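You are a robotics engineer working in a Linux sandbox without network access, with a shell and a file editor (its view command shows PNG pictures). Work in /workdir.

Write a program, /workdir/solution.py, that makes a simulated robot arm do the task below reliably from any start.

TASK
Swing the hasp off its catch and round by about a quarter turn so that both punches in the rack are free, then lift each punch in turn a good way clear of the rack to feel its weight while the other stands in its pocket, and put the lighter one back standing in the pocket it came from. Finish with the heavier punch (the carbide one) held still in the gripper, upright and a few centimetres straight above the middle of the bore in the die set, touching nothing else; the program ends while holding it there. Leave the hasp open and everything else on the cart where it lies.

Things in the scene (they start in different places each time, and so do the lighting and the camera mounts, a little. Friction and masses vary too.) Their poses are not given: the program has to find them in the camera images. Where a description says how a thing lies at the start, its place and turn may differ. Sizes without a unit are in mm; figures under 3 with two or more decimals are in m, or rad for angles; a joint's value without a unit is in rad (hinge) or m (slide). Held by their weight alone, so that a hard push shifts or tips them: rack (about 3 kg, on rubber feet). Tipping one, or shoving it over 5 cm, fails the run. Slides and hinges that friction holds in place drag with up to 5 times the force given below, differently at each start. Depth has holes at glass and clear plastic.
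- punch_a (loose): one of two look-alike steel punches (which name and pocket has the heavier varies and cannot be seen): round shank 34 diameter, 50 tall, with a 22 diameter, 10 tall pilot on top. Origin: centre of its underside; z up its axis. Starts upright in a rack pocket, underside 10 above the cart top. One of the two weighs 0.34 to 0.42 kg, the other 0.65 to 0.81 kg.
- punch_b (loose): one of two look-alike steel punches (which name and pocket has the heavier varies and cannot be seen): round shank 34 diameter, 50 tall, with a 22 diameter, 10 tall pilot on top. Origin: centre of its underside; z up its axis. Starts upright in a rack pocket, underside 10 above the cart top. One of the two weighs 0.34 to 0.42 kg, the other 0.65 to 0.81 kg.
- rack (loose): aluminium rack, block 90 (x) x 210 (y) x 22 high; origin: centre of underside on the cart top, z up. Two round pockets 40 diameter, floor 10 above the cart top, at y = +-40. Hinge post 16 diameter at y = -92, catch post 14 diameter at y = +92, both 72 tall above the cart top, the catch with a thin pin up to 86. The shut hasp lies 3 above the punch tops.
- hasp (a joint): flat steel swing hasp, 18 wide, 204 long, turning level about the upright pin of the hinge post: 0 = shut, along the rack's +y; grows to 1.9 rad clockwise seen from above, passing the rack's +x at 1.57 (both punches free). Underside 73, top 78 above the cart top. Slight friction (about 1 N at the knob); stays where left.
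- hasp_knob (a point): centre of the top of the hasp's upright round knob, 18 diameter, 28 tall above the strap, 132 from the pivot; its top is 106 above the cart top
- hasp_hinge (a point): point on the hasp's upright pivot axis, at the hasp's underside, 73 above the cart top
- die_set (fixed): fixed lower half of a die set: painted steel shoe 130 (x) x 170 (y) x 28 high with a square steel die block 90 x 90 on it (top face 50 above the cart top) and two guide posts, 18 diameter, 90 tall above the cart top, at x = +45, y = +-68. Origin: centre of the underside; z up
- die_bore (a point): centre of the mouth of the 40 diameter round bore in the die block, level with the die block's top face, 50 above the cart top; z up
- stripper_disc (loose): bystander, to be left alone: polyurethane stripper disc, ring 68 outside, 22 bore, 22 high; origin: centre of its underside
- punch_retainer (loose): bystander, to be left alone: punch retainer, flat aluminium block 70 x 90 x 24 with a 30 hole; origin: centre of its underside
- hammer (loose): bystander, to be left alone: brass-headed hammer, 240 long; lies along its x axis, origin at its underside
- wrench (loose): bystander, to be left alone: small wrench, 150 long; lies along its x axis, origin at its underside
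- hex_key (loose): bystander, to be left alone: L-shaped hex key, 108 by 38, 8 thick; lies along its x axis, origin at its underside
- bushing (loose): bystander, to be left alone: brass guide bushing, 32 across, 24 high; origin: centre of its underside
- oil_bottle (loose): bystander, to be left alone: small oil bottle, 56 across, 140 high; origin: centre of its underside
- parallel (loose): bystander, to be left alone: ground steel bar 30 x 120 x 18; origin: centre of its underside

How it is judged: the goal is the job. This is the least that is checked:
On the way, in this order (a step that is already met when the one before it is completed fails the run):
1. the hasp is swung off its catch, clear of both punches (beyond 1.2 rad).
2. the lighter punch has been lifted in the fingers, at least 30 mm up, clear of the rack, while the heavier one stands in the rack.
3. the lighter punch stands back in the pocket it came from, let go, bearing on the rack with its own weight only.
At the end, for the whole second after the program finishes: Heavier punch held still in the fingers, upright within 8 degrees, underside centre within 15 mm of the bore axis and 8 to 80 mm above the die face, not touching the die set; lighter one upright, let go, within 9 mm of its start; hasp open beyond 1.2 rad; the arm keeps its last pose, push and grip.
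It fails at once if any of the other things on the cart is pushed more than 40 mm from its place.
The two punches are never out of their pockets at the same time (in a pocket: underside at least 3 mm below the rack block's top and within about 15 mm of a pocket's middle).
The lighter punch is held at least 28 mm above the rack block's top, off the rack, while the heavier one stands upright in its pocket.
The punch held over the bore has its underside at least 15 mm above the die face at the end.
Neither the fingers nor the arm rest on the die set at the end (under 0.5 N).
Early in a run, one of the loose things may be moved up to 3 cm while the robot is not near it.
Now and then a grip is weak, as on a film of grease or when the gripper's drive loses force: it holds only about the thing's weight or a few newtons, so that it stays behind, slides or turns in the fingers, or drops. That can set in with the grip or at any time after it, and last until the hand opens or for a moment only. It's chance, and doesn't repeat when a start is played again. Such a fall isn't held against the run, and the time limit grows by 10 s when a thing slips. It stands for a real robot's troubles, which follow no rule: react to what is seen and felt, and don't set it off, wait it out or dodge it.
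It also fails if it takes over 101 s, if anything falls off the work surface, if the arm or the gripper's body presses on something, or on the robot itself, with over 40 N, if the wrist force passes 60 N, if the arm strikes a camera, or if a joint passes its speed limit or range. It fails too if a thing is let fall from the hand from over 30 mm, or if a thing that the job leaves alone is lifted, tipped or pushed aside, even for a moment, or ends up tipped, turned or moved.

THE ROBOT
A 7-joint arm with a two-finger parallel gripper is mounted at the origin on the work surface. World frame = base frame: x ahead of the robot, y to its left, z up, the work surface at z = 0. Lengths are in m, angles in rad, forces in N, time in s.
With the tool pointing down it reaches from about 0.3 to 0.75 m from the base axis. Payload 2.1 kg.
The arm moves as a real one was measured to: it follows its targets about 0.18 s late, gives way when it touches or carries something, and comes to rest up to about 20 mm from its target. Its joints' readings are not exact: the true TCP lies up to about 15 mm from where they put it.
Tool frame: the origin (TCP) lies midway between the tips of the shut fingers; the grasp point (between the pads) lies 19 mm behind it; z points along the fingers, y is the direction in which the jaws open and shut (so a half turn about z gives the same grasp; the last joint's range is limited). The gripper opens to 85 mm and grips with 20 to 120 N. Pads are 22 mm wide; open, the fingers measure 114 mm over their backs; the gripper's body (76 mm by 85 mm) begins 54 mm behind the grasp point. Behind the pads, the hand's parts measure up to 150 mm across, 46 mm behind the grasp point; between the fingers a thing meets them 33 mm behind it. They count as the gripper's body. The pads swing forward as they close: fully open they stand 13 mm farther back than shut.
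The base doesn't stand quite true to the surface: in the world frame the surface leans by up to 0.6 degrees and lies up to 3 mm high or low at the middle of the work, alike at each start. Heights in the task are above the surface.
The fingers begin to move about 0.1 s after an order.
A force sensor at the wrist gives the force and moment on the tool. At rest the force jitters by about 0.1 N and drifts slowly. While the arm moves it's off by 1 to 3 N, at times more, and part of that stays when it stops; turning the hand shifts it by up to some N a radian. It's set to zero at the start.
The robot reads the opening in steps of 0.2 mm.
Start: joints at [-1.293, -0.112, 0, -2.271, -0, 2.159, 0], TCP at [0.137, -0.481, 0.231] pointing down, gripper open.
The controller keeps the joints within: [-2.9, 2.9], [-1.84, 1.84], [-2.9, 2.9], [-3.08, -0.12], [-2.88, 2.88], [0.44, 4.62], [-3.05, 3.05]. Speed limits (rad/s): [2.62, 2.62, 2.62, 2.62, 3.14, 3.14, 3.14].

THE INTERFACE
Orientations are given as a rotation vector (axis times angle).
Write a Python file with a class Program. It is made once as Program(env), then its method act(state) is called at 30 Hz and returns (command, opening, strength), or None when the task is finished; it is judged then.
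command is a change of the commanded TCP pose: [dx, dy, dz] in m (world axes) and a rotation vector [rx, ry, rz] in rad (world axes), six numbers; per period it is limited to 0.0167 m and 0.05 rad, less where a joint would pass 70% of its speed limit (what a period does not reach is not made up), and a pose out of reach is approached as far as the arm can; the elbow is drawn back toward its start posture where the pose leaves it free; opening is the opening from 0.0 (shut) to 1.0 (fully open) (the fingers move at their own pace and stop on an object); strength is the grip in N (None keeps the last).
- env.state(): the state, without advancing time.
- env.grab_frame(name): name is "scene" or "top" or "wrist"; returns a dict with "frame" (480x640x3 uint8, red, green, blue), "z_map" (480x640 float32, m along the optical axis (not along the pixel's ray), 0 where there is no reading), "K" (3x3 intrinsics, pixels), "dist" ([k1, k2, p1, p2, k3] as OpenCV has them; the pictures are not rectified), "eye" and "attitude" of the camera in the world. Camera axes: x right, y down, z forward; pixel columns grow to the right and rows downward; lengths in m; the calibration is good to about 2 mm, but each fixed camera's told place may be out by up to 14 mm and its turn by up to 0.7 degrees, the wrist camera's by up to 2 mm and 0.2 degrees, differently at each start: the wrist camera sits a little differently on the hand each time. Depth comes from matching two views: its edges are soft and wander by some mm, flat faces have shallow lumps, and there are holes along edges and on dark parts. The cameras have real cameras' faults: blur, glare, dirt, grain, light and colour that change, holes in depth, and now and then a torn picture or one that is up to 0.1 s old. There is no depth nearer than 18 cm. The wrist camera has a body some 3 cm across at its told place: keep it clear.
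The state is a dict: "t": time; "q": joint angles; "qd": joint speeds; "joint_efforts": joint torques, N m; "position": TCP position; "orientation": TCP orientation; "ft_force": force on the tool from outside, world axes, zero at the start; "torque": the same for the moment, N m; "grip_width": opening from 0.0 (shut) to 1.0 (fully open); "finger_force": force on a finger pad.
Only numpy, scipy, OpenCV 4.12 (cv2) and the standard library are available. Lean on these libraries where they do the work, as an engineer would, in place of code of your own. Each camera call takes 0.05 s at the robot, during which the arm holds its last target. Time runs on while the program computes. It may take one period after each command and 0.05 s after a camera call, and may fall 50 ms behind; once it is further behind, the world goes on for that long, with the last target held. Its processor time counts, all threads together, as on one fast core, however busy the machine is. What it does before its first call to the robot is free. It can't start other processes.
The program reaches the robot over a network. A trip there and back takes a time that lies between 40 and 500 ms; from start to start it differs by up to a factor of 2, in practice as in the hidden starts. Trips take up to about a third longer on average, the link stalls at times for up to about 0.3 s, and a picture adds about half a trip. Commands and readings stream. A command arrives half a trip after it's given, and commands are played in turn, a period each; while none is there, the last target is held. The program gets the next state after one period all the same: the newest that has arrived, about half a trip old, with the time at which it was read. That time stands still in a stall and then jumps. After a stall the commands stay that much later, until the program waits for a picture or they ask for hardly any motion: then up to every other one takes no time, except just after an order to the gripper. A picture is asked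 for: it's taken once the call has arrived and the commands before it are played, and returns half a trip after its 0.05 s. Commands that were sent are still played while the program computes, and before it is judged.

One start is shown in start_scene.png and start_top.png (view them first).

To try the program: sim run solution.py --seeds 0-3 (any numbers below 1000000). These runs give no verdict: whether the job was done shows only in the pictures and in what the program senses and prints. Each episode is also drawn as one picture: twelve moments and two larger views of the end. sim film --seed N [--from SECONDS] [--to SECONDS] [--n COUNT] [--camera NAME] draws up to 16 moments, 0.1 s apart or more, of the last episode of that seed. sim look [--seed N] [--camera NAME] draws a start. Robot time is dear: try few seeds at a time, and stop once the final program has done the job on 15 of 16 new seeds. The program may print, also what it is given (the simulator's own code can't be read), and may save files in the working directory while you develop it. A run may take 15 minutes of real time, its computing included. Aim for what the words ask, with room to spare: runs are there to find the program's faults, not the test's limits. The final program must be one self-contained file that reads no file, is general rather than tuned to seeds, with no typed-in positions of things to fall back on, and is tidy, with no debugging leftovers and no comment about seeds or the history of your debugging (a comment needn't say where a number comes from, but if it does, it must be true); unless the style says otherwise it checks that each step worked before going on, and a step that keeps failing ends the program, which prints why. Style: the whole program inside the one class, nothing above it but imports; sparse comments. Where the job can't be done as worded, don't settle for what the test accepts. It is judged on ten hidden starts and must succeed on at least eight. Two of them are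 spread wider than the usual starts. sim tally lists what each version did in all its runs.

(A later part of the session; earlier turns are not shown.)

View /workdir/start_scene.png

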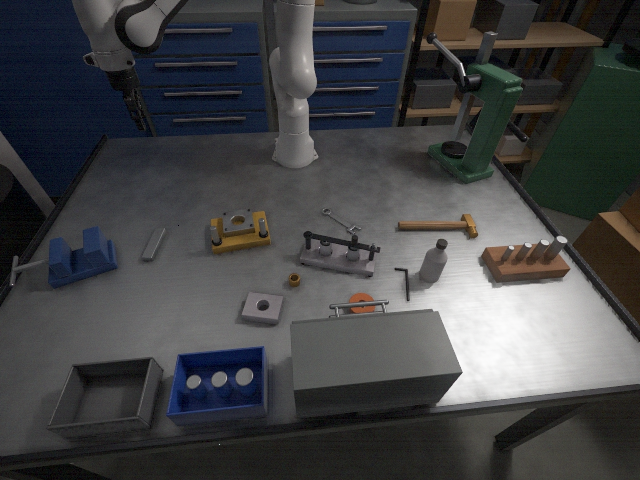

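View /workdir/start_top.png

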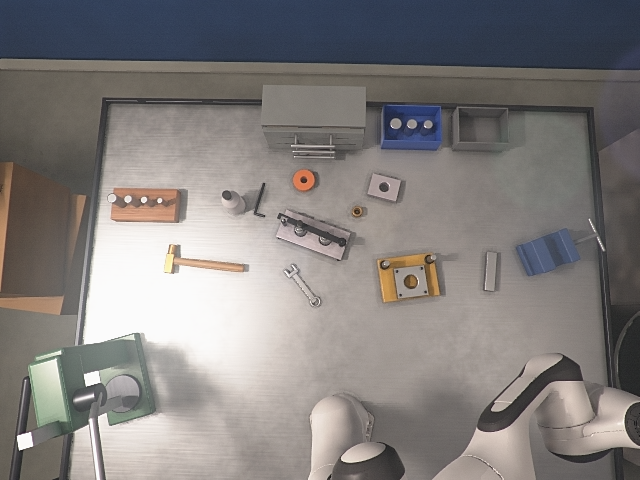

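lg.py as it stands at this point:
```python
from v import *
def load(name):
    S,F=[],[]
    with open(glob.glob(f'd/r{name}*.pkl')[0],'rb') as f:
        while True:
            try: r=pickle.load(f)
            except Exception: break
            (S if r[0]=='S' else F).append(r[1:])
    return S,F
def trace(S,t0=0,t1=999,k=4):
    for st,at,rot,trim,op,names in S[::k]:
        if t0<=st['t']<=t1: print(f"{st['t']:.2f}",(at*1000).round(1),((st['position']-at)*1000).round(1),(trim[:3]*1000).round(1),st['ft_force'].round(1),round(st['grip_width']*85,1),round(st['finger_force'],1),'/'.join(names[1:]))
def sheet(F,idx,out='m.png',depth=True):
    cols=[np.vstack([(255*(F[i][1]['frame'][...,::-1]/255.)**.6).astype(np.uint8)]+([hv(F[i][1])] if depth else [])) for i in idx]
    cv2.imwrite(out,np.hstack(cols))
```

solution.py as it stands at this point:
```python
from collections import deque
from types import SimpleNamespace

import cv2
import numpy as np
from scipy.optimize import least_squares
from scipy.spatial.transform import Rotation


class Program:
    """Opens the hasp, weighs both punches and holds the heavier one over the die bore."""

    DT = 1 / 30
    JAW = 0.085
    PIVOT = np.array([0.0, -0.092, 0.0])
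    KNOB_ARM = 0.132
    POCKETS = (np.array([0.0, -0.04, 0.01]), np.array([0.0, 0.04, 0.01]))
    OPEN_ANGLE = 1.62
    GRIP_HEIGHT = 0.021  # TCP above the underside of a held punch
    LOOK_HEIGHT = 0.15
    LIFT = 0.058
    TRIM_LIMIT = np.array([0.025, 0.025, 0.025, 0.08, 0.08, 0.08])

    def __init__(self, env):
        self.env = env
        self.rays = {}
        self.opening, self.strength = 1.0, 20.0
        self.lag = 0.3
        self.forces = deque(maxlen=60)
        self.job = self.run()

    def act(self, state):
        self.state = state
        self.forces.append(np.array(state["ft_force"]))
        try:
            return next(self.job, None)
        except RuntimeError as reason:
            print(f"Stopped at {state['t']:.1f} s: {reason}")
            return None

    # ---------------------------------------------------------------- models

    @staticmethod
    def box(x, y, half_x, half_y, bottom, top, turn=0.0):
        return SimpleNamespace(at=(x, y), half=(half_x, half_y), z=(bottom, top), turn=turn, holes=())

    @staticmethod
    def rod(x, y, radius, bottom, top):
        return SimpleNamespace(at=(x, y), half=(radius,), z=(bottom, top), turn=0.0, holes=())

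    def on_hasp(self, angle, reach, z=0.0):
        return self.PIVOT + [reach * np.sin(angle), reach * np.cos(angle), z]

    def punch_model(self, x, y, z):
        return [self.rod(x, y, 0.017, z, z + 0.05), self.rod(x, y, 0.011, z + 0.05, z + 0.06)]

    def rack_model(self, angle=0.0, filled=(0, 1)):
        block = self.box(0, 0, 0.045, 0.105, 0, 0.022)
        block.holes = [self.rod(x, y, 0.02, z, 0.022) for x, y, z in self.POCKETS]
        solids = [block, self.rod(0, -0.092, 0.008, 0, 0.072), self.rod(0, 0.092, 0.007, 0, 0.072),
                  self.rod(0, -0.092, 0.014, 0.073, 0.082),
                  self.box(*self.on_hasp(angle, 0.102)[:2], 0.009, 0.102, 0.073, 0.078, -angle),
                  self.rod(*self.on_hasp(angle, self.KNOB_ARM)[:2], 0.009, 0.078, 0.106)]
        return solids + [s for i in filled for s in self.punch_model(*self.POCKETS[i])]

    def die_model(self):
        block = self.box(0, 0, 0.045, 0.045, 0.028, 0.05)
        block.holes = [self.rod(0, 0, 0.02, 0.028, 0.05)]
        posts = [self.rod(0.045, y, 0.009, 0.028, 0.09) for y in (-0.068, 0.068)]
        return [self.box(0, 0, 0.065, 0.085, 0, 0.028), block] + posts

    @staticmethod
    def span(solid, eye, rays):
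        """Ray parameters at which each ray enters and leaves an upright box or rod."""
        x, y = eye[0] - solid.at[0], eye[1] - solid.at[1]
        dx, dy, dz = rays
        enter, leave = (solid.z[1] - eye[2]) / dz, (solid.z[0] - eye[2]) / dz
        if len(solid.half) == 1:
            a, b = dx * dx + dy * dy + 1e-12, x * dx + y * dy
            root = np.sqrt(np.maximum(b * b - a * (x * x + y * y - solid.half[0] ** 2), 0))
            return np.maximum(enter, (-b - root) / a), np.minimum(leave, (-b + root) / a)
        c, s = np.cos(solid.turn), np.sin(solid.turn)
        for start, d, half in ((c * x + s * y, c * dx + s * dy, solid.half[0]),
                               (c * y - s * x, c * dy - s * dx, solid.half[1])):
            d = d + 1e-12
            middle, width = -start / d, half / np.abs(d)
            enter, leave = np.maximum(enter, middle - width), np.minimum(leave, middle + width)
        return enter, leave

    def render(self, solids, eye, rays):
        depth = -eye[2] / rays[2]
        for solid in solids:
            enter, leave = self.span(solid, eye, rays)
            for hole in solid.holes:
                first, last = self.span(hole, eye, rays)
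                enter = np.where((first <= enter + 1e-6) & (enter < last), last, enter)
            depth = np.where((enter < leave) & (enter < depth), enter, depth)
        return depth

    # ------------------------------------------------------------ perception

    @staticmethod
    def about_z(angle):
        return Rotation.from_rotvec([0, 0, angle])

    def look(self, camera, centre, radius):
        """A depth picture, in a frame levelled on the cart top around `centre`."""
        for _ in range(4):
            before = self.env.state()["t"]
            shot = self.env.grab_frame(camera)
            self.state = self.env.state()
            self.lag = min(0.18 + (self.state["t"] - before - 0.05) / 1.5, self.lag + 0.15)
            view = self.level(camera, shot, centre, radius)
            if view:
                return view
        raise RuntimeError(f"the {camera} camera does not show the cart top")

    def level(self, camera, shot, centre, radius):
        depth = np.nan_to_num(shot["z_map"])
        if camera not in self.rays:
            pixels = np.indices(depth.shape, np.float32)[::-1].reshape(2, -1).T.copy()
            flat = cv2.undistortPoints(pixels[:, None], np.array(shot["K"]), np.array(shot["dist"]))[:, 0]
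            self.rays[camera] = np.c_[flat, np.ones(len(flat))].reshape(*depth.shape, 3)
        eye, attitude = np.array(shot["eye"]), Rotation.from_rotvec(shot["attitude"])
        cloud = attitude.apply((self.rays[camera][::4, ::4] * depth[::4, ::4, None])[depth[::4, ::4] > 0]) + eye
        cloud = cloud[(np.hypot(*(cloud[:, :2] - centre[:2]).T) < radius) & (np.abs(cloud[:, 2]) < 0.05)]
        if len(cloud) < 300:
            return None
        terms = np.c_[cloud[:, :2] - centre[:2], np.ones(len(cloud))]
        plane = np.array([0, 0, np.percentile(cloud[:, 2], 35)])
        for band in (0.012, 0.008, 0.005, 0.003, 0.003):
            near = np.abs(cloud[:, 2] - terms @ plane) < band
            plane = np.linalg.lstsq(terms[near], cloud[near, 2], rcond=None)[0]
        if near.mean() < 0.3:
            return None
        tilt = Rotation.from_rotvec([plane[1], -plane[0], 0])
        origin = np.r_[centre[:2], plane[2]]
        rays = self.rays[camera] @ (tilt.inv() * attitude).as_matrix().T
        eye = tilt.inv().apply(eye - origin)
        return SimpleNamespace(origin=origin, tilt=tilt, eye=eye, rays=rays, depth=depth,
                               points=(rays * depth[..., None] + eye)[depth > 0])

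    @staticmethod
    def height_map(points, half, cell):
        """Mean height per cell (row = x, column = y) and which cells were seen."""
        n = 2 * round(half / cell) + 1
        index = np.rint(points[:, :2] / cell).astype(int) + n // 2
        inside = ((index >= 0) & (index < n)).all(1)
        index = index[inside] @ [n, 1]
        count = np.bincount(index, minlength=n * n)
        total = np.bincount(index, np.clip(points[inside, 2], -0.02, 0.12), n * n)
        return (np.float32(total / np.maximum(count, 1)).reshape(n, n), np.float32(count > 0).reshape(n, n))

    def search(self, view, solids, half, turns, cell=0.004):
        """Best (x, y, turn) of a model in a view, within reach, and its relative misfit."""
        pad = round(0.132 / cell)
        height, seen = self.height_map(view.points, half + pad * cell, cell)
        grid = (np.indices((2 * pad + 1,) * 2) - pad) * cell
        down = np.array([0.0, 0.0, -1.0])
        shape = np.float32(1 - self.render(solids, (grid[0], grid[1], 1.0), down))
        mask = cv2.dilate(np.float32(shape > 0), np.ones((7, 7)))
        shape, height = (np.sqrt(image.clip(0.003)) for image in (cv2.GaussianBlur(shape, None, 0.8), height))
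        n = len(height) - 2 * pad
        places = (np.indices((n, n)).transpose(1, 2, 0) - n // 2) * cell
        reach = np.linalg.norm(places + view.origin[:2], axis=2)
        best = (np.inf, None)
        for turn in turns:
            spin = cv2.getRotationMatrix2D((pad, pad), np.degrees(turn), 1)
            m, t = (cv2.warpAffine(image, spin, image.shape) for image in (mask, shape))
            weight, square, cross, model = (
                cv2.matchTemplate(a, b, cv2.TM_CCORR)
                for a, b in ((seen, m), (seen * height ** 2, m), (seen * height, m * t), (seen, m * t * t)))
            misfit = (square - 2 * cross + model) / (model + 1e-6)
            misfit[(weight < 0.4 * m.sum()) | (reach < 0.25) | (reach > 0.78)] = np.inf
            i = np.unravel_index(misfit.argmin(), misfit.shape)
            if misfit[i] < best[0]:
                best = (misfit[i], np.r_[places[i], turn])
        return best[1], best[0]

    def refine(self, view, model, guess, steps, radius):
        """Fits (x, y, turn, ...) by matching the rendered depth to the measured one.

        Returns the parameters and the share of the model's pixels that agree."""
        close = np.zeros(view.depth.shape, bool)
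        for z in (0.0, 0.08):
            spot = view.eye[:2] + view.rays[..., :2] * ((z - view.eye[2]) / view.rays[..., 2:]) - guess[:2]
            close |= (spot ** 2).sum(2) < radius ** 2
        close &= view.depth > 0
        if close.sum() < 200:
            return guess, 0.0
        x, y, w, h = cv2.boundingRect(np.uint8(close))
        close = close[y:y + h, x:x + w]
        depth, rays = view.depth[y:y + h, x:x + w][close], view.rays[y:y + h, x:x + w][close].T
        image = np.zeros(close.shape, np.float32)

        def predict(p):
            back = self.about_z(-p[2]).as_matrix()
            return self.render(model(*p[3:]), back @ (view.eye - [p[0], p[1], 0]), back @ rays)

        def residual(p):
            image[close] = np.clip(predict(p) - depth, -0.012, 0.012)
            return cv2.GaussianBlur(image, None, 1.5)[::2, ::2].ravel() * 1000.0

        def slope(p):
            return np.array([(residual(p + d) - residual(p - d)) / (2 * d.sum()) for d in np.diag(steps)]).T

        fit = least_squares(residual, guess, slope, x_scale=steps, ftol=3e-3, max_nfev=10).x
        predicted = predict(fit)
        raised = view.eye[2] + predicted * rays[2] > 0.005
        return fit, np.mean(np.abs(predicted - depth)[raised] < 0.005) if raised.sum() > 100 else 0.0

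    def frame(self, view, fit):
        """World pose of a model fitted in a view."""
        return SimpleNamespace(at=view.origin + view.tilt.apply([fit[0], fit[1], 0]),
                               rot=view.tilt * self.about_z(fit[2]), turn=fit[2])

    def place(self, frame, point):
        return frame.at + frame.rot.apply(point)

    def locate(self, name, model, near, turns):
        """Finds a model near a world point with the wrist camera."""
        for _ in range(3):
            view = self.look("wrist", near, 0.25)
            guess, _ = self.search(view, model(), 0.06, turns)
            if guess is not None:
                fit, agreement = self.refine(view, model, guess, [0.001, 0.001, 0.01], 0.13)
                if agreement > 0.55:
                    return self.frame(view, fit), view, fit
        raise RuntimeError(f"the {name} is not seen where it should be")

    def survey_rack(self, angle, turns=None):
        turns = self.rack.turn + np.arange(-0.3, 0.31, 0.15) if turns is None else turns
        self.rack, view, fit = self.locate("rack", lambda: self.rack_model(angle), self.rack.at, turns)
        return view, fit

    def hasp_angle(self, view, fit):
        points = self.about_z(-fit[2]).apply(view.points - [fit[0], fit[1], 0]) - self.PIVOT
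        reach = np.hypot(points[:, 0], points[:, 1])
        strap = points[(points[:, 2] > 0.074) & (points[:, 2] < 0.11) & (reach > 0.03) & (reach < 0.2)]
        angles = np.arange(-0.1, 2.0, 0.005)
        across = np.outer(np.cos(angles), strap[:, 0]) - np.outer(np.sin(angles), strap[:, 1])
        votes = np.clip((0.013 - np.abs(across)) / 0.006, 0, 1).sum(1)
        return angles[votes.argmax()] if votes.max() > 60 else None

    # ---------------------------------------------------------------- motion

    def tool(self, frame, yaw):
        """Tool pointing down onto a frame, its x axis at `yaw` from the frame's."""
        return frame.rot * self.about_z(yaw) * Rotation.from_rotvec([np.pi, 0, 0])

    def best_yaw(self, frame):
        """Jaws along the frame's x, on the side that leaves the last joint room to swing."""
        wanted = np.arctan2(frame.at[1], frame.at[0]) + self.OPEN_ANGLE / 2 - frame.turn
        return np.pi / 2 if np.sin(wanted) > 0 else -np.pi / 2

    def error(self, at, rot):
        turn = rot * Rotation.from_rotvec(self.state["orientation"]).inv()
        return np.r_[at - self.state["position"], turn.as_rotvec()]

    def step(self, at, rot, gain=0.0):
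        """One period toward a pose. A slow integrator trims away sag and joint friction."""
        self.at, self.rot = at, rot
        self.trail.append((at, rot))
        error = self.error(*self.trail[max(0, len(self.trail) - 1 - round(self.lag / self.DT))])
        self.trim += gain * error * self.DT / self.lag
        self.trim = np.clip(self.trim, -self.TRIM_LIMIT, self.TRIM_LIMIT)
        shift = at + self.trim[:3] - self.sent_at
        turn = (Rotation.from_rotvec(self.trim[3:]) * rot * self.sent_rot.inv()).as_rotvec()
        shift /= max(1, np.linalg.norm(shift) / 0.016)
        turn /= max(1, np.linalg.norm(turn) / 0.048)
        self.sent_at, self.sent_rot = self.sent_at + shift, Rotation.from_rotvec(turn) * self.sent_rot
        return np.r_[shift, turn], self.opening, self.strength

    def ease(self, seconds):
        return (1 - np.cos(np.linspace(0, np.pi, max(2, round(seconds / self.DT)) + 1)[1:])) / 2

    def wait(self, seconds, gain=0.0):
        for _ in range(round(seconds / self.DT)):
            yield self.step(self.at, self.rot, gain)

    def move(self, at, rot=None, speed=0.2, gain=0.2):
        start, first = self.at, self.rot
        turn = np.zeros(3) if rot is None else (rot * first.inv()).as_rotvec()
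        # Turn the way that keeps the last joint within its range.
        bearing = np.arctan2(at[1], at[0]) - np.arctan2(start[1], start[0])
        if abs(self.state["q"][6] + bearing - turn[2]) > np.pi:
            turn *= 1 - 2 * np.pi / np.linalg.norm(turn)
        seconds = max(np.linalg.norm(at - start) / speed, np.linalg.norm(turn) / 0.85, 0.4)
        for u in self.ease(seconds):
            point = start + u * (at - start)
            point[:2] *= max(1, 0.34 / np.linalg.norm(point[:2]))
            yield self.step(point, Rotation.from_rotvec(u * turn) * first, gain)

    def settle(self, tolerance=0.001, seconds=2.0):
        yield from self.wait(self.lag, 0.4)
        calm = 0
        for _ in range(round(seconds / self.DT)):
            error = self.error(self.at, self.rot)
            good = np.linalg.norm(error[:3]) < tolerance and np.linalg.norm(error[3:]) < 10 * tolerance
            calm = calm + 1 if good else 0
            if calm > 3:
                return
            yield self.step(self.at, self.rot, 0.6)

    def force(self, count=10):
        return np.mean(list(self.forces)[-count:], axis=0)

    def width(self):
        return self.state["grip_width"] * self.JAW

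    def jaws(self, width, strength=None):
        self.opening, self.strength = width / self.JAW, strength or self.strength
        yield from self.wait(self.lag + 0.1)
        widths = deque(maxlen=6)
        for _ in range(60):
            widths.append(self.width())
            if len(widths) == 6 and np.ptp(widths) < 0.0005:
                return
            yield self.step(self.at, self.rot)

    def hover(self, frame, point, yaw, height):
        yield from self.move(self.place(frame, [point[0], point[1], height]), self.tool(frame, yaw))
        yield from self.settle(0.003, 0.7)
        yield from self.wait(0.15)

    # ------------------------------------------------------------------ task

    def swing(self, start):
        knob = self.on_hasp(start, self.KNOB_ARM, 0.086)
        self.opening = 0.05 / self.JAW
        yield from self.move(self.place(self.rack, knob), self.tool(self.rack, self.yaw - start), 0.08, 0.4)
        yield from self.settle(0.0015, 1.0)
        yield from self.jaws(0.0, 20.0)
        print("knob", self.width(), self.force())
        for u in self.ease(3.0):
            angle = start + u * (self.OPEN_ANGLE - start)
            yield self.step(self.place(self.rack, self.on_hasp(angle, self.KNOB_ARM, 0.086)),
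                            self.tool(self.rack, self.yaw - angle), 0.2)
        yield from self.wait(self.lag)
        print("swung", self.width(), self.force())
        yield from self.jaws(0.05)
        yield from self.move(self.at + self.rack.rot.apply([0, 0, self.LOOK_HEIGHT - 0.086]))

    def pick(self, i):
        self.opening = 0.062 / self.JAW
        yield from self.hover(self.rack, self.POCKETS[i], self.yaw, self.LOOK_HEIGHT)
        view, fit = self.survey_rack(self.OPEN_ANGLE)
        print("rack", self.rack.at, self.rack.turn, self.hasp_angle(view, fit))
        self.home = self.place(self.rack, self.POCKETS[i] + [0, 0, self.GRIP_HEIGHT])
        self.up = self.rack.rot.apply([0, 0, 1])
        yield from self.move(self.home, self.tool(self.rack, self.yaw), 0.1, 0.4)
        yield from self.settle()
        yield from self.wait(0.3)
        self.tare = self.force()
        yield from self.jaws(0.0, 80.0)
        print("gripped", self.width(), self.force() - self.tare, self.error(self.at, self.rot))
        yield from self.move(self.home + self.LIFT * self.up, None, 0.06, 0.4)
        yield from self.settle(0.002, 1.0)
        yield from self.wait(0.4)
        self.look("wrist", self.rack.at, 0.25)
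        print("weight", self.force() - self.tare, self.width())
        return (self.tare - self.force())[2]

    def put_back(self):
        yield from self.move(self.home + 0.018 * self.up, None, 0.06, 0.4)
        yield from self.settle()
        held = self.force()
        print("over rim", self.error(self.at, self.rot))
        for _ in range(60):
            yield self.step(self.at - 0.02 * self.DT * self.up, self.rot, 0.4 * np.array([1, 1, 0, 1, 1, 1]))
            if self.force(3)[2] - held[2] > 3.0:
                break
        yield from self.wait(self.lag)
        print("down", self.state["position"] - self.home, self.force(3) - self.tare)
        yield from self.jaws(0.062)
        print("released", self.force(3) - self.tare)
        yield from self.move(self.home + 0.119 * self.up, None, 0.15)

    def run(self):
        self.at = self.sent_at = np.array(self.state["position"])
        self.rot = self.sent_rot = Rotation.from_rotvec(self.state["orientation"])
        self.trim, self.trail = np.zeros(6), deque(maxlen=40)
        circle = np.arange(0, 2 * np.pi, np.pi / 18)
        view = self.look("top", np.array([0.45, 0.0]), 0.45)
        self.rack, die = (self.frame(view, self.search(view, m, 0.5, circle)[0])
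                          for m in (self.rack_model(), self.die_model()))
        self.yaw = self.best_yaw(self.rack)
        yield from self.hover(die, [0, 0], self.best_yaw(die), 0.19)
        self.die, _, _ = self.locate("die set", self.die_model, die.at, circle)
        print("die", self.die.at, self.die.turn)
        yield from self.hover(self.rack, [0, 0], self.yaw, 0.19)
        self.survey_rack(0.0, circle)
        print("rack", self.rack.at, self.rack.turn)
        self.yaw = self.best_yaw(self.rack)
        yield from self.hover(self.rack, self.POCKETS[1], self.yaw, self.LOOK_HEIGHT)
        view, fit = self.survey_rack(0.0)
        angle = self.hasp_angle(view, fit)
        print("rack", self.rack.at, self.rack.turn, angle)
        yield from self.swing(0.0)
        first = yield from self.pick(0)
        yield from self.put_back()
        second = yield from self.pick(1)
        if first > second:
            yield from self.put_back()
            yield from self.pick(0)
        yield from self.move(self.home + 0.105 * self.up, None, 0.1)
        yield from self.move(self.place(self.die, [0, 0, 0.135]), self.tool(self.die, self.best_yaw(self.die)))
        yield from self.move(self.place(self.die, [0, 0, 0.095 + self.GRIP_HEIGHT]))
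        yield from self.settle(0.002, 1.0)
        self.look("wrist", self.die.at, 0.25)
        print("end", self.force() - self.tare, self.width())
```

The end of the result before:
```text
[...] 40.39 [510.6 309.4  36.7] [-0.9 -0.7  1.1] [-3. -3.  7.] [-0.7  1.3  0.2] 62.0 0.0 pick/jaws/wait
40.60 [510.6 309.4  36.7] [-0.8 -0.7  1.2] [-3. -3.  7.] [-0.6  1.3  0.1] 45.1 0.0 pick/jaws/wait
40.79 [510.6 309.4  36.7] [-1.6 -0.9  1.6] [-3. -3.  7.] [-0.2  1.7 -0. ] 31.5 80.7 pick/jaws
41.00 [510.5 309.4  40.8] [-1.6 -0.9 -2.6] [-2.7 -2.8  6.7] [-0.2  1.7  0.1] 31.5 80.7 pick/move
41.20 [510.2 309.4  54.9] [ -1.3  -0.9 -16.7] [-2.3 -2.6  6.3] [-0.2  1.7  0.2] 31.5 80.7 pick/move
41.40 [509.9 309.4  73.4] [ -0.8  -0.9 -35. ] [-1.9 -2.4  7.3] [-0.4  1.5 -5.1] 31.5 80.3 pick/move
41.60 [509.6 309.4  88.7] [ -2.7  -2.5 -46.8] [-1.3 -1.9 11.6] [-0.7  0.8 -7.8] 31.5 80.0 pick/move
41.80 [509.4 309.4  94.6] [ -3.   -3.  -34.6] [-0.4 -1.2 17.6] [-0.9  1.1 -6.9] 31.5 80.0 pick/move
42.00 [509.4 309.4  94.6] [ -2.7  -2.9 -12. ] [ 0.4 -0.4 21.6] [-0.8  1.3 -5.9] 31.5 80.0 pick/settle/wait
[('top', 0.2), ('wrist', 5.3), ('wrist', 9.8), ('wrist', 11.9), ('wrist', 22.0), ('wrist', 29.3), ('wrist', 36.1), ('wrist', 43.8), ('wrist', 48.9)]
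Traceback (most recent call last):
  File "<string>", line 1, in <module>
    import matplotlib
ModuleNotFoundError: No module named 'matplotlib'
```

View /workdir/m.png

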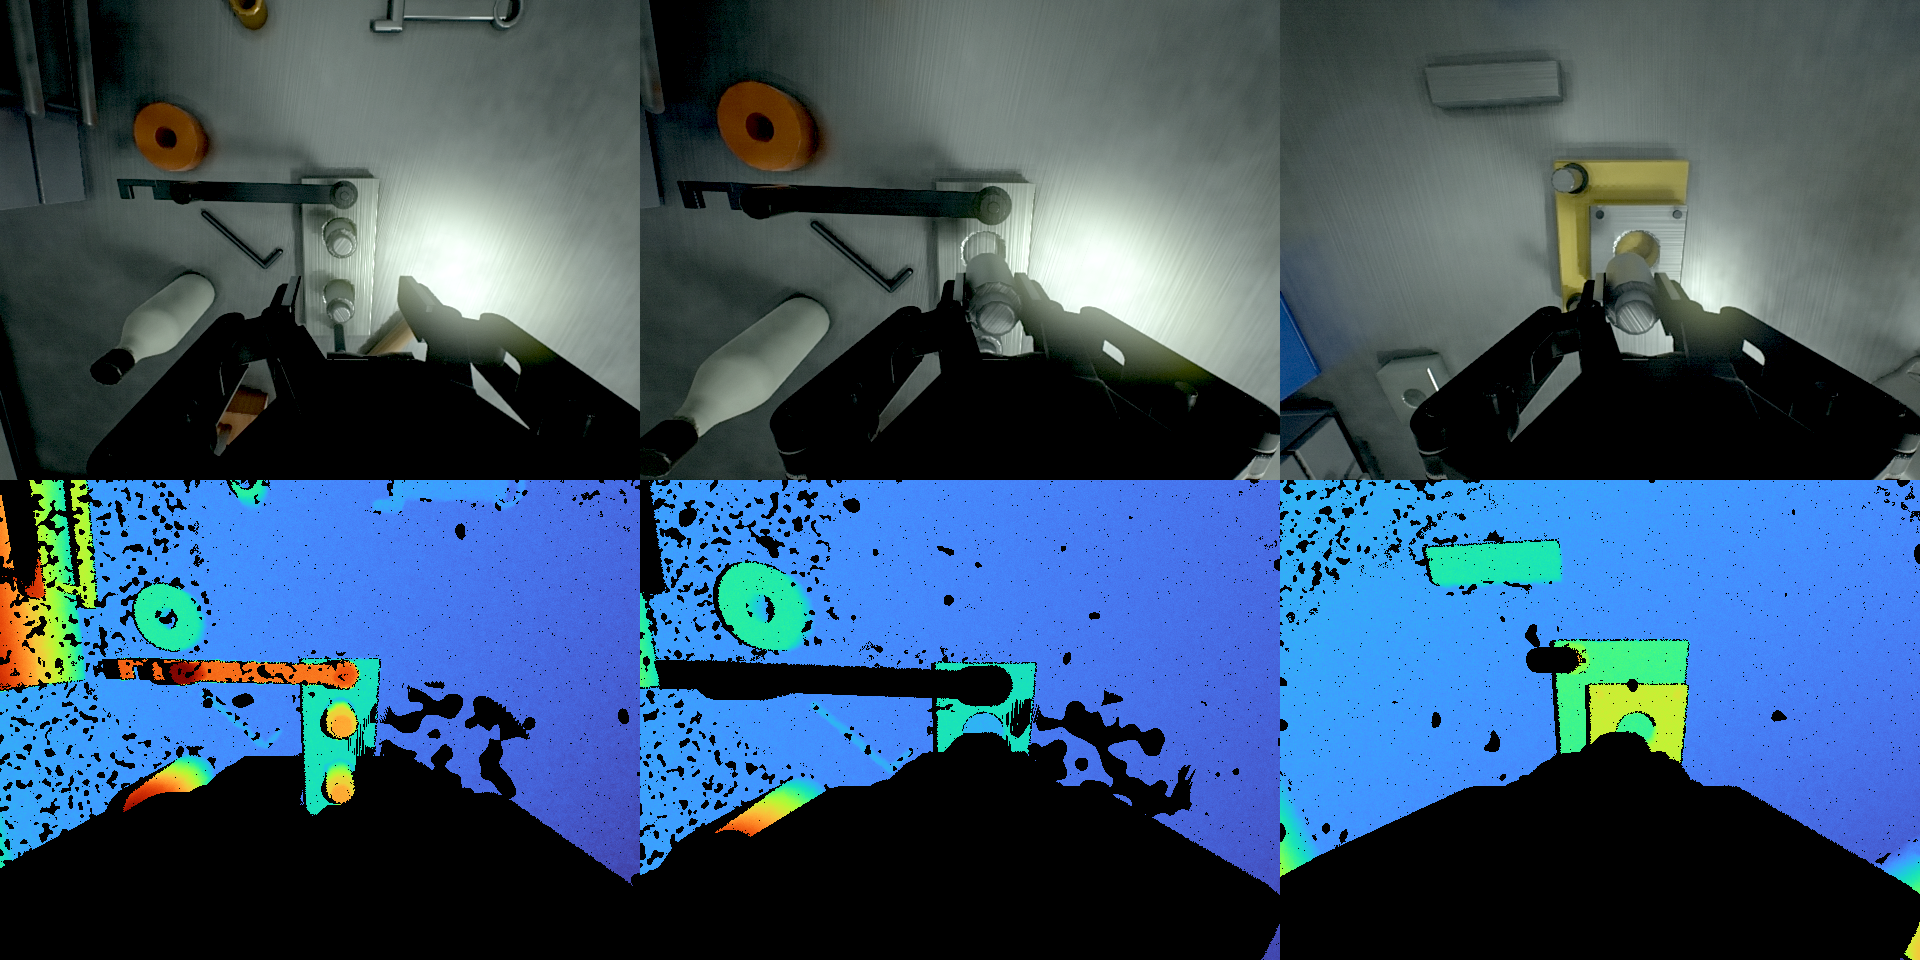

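```bash
cd /workdir; cat > ident.py <<'E'
from lg import *
import sys
def jac(q):
    a=[0,0,0,.0825,-.0825,0,.088];d=[.333,0,.316,0,.384,0,0];al=np.array([0,-1,1,1,-1,1,1])*np.pi/2
    T=np.eye(4);Z=[];O=[]
    for i in range(7):
        c,s,ca,sa=np.cos(q[i]),np.sin(q[i]),np.cos(al[i]),np.sin(al[i])
        T=T@np.array([[c,-s,0,a[i]],[s*ca,c*ca,-sa,-sa*d[i]],[s*sa,c*sa,ca,ca*d[i]],[0,0,0,1]]);Z.append(T[:3,2]);O.append(T[:3,3])
    return np.array(Z),np.array(O),T
def prep(name):
    S,F=load(name)
    t=np.array([s[0]['t'] for s in S]);q=np.array([s[0]['q'] for s in S]);qd=np.array([s[0]['qd'] for s in S])
    J=[];
    for s in S:
        Z,O,T=jac(s[0]['q']);J.append(np.vstack([np.cross(Z,s[0]['position']-O).T,Z.T]))
    if __name__=='__main__': print(np.linalg.inv(T)@np.r_[s[0]['position'],1])
    return S,t,q,qd,np.array(J)
if __name__=='__main__':
  for name in sys.argv[1:]:
    S,t,q,qd,J=prep(name)
    cp=np.array([s[1]+s[3][:3] for s in S]);cr=R.from_rotvec([s[3][3:] for s in S])*R.from_rotvec([s[2] for s in S])
    p=np.array([s[0]['position'] for s in S]);r=R.from_rotvec([s[0]['orientation'] for s in S])
    W=np.array([np.r_[s[0]['ft_force'],s[0]['torque']*0] for s in S]);W[:,:2]=0
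    ok=np.array([('swing' not in s[5]) and s[0]['ft_force'][2]<1.5 for s in S])
    gap=np.convolve(np.diff(t,prepend=0)>.07,np.ones(15))[:len(t)]>0; ok&=~gap
    for lag in (4,5,6,7):
      for w in (.0003,.001,.002,.004):
        z=np.zeros_like(q)
        for i in range(1,len(q)):
            dq=q[i]-q[i-1]; z[i]=np.sign(dq)+(z[i-1]-np.sign(dq))*np.exp(-abs(dq)/w)
        idx=np.maximum(np.arange(len(q))-lag,0)
        e=np.c_[cp[idx]-p,(cr[idx]*r.inv()).as_rotvec()]
        tau=np.einsum('nij,ni->nj',J,W)
        qdd=np.gradient(cv2.GaussianBlur(qd,(1,5),1),axis=0)*30
        A=np.concatenate([J*z[:,None],J*qd[:,None],-J*tau[:,None],J,J*qdd[:,None]],2)
        sc=np.array([1,1,1,.3,.3,.3])
        A2=(A*sc[:,None])[ok].reshape(-1,35);b=(e*sc)[ok].ravel()
        c=np.linalg.solve(A2.T@A2+1e-4*np.eye(35),A2.T@b);res=(b-A2@c).reshape(-1,6)
        print(name,lag,w,(res.std(0)*1000).round(2))
        if lag==5 and w==.001: print(c.reshape(5,7))
E
python3 ident.py 20993208 20993216
cat > t2.py <<'E'
from lg import *
from solution import Program
for name,at,turn in (('20993208',[.52,.27,0],.17),('20993216',[.435,-.22,0],6.09)):
  S,F=load(name);P=Program(None)
  for i,ang in ((2,0),(3,0),(4,1.62),(6,1.62)):
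    v=P.level('wrist',F[i][1],np.array(at),.25)
    r=P.refine(v,lambda a:P.rack_model(a),np.array([0,0,turn,ang]),[.001,.001,.01,.01],.13);print(i,r,v.tilt.as_rotvec())
  at=[.405,-.29,0] if turn<1 else [.457,.137,0]
  v=P.level('wrist',F[1][1],np.array(at),.25)
  r=P.refine(v,P.die_model,np.array([0,0,-.06 if turn<1 else 6.]),[.001,.001,.01],.13);print(r)
  back=P.about_z(-r[0][2]).as_matrix()
  d=P.render(P.die_model(),back@(v.eye-[*r[0][:2],0]),back@v.rays.reshape(-1,3).T).reshape(480,640)
  im=cv2.applyColorMap(np.clip(128+(d-v.depth)*12000,0,255).astype(np.uint8),cv2.COLORMAP_TURBO);im[v.depth==0]=0
  cv2.imwrite('m.png',cv2.resize(np.hstack([im[130:330,230:430],F[1][1]['frame'][130:330,230:430,::-1]]),None,fx=4,fy=4))
E
python3 t2.py
```

View /workdir/m.png

```text
[0.     0.     0.2804 1.    ]
20993208 4 0.0003 [4.2  3.5  4.33 2.22 2.59 2.83]
20993208 4 0.001 [4.3  3.59 4.34 2.18 2.56 2.86]
20993208 4 0.002 [4.4  3.66 4.37 2.19 2.58 2.9 ]
20993208 4 0.004 [4.49 3.73 4.38 2.24 2.61 2.98]
20993208 5 0.0003 [3.93 2.9  3.74 2.15 2.44 2.64]
20993208 5 0.001 [4.03 2.98 3.72 2.1  2.41 2.65]
[[ 0.0029  0.0056  0.0026  0.0058  0.0108  0.0114  0.016 ]
 [ 0.1707  0.1979  0.1756  0.2187  0.1697  0.2524  0.1967]
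 [ 0.      0.0052 -0.0142  0.0014 -0.1339 -0.004  -0.    ]
 [ 0.0041 -0.0073 -0.0031  0.0028 -0.0028 -0.0077  0.0009]
 [ 0.019   0.0191  0.0134  0.0156  0.0112  0.0158  0.0146]]
20993208 5 0.002 [4.13 3.06 3.73 2.11 2.44 2.7 ]
20993208 5 0.004 [4.24 3.13 3.74 2.16 2.48 2.8 ]
20993208 6 0.0003 [3.71 2.49 3.31 2.09 2.31 2.51]
20993208 6 0.001 [3.8  2.56 3.26 2.03 2.28 2.5 ]
20993208 6 0.002 [3.91 2.63 3.26 2.03 2.31 2.55]
20993208 6 0.004 [4.02 2.71 3.25 2.08 2.36 2.66]
20993208 7 0.0003 [3.53 2.27 3.06 2.04 2.2  2.41]
20993208 7 0.001 [3.6  2.32 2.97 1.96 2.16 2.39]
20993208 7 0.002 [3.72 2.39 2.95 1.97 2.2  2.43]
20993208 7 0.004 [3.84 2.47 2.94 2.02 2.26 2.55]
[ 0.     -0.      0.2804  1.    ]
20993216 4 0.0003 [5.24 4.16 4.75 2.21 2.82 7.68]
20993216 4 0.001 [5.23 4.19 4.86 2.25 2.85 7.77]
20993216 4 0.002 [5.22 4.21 4.94 2.35 2.88 7.79]
20993216 4 0.004 [5.19 4.23 5.01 2.49 2.91 7.79]
20993216 5 0.0003 [4.93 3.67 4.18 2.13 2.71 7.3 ]
20993216 5 0.001 [4.93 3.69 4.27 2.15 2.74 7.38]
[[ 0.0006  0.0054  0.0023  0.0021  0.0104  0.0108  0.0065]
 [ 0.1437  0.2101  0.2122  0.2277  0.1612  0.2428  0.2524]
 [ 0.      0.0054  0.0001  0.0036  0.058  -0.008  -0.    ]
 [ 0.0115 -0.0107 -0.0098 -0.003  -0.0045 -0.0026  0.0042]
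 [ 0.0101  0.0194  0.0171  0.0156  0.0149  0.0162  0.0196]]
20993216 5 0.002 [4.92 3.72 4.35 2.26 2.77 7.4 ]
20993216 5 0.004 [4.9  3.75 4.43 2.4  2.79 7.39]
20993216 6 0.0003 [4.68 3.38 3.7  2.06 2.61 7.  ]
20993216 6 0.001 [4.68 3.39 3.77 2.07 2.64 7.07]
20993216 6 0.002 [4.68 3.42 3.84 2.18 2.67 7.09]
20993216 6 0.004 [4.66 3.45 3.92 2.31 2.7  7.08]
20993216 7 0.0003 [4.48 3.24 3.35 2.   2.52 6.78]
20993216 7 0.001 [4.48 3.25 3.39 2.   2.55 6.84]
20993216 7 0.002 [4.48 3.27 3.45 2.1  2.59 6.86]
20993216 7 0.004 [4.47 3.31 3.52 2.24 2.62 6.84]
2 (array([-0.0009, -0.0007,  0.1861,  0.0232]), np.float64(0.9443626062322946)) [-0.0008 -0.0201  0.    ]
3 (array([-0.0015,  0.0001,  0.1873,  0.0208]), np.float64(0.955242075931731)) [ 0.0001 -0.0202  0.    ]
4 (array([-0.002 , -0.0014,  0.1952,  1.6143]), np.float64(0.9505069224899161)) [-0.0023 -0.0202  0.    ]
6 (array([-0.001 ,  0.0002,  0.1955,  1.6177]), np.float64(0.9554009819967266)) [ 0.0002 -0.02    0.    ]
(array([-0.0001, -0.0014, -0.0634]), np.float64(0.7802545189268055))
2 (array([-0.0021, -0.0006,  6.1115,  0.0403]), np.float64(0.9430884485258579)) [-0.0174 -0.0116  0.    ]
3 (array([-0.0018,  0.0012,  6.1193,  0.0412]), np.float64(0.9637622805604767)) [-0.0161 -0.0126  0.    ]
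4 (array([-0.0028, -0.0002,  6.1155,  1.6426]), np.float64(0.9586603872318158)) [-0.0191 -0.0104  0.    ]
6 (array([-0.0011,  0.0007,  6.1232,  1.6611]), np.float64(0.9588459099556119)) [-0.0166 -0.0124  0.    ]
(array([ 0., -0.,  6.]), np.float64(0.7772913816689466))
```

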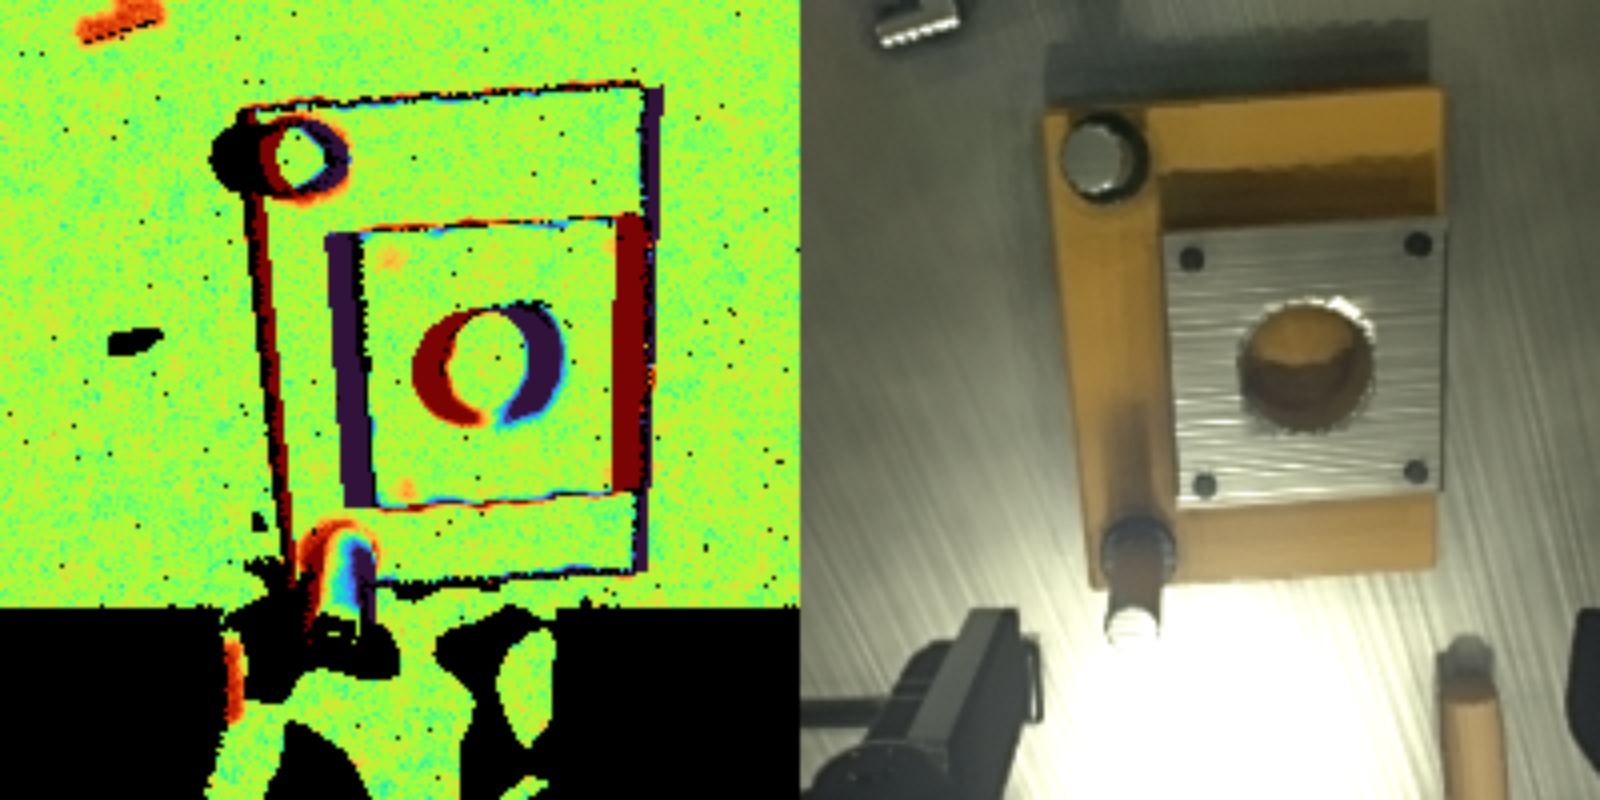

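```bash
cd /workdir; python3 - <<'E'
s=open('solution.py').read()
a=s.index("    def die_model");b=s.index("        posts = ")
s=s[:a]+'''    def die_model(self, x=BORE_OFFSET, y=0.0):
        block = self.box(x, y, 0.045, 0.045, 0.028, 0.05)
        block.holes = [self.rod(x, y, 0.02, 0.028, 0.05)]
'''+s[b:]
s=s.replace("    LIFT =","    BORE_OFFSET = -0.015\n    LIFT =")
open('solution.py','w').write(s)
s=open('t2.py').read()
s=s.replace("else 6.]),[.001,.001,.01]","else 6.,-.012,0]),[.001,.001,.01,.001,.001]").replace("P.render(P.die_model()","P.render(P.die_model(*r[0][3:])").replace("((2,0),(3,0),(4,1.62),(6,1.62))","()")
open('t2.py','w').write(s)
s=open('ident.py').read()
s=s.replace("ok&=~gap","ok&=~gap;ok&=np.convolve(np.linalg.norm(np.einsum('nij,nj->ni',J,qd)*[1,1,1,.2,.2,.2],axis=1)>.07,np.ones(11),'same')==0;print(ok.sum())").replace("(4,5,6,7)","(5,7,9)").replace("lag==5 and w==.001","lag==7 and w==.0003").replace("(.0003,.001,.002,.004)","(.0001,.0003,.001,.002)")
open('ident.py','w').write(s)
E
python3 t2.py; python3 ident.py 20993208 20993216
```

```text
(array([ 0.0034, -0.002 , -0.0627, -0.0152,  0.0001]), np.float64(0.9527932048350213))
(array([ 0.004 , -0.0012,  6.0042, -0.0151, -0.0001]), np.float64(0.9445103586748197))
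[0.     0.     0.2804 1.    ]
473
20993208 5 0.0001 [3.24 2.35 3.36 2.02 2.25 2.6 ]
20993208 5 0.0003 [2.9  2.13 3.18 1.82 2.13 2.55]
20993208 5 0.001 [3.   2.19 3.1  1.62 2.08 2.58]
20993208 5 0.002 [3.17 2.26 3.14 1.65 2.1  2.59]
20993208 7 0.0001 [3.13 2.27 3.08 2.04 2.15 2.55]
20993208 7 0.0003 [2.78 2.04 2.85 1.83 2.01 2.45]
[[-0.0002  0.009   0.0002  0.0092  0.0124  0.0118  0.0191]
 [ 0.1886  0.1341  0.1999  0.1973  0.1335  0.2528  0.1664]
 [ 0.      0.0046  0.1268  0.0024 -0.0364 -0.0178 -0.    ]
 [ 0.0151 -0.0033 -0.0134  0.0071  0.0006 -0.0082 -0.0002]
 [ 0.0002  0.019  -0.0027  0.0105  0.0167  0.0112  0.0141]]
20993208 7 0.001 [2.86 2.08 2.71 1.6  1.95 2.44]
20993208 7 0.002 [3.02 2.16 2.73 1.61 1.97 2.47]
20993208 9 0.0001 [3.04 2.21 3.06 2.06 2.07 2.53]
20993208 9 0.0003 [2.69 1.97 2.81 1.85 1.91 2.38]
20993208 9 0.001 [2.74 1.99 2.64 1.58 1.83 2.32]
20993208 9 0.002 [2.9  2.08 2.65 1.59 1.85 2.36]
[ 0.     -0.      0.2804  1.    ]
457
20993216 5 0.0001 [2.84 2.35 3.08 1.94 2.36 2.79]
20993216 5 0.0003 [2.74 2.16 2.91 1.83 2.27 2.71]
20993216 5 0.001 [2.9  2.1  2.89 1.85 2.41 2.67]
20993216 5 0.002 [3.   2.19 3.04 1.97 2.49 2.55]
20993216 7 0.0001 [2.65 2.26 2.77 1.87 2.27 2.71]
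20993216 7 0.0003 [2.54 2.05 2.53 1.75 2.17 2.55]
[[ 0.0006  0.0085  0.004   0.0061  0.0107  0.0142  0.0167]
 [ 0.1116  0.1686  0.0847  0.2021  0.181   0.19    0.1136]
 [ 0.      0.0058  0.0239  0.0037 -0.9386 -0.02   -0.    ]
 [ 0.0125 -0.0057 -0.0099  0.0014 -0.0075 -0.0001  0.0094]
 [ 0.0046  0.0086  0.0011  0.0093  0.0173  0.0067  0.0225]]
20993216 7 0.001 [2.68 1.97 2.45 1.73 2.31 2.49]
20993216 7 0.002 [2.79 2.08 2.59 1.83 2.39 2.38]
20993216 9 0.0001 [2.52 2.19 2.73 1.82 2.2  2.66]
20993216 9 0.0003 [2.38 1.96 2.46 1.68 2.1  2.42]
20993216 9 0.001 [2.51 1.86 2.31 1.62 2.23 2.31]
20993216 9 0.002 [2.63 1.99 2.43 1.69 2.3  2.22]
```

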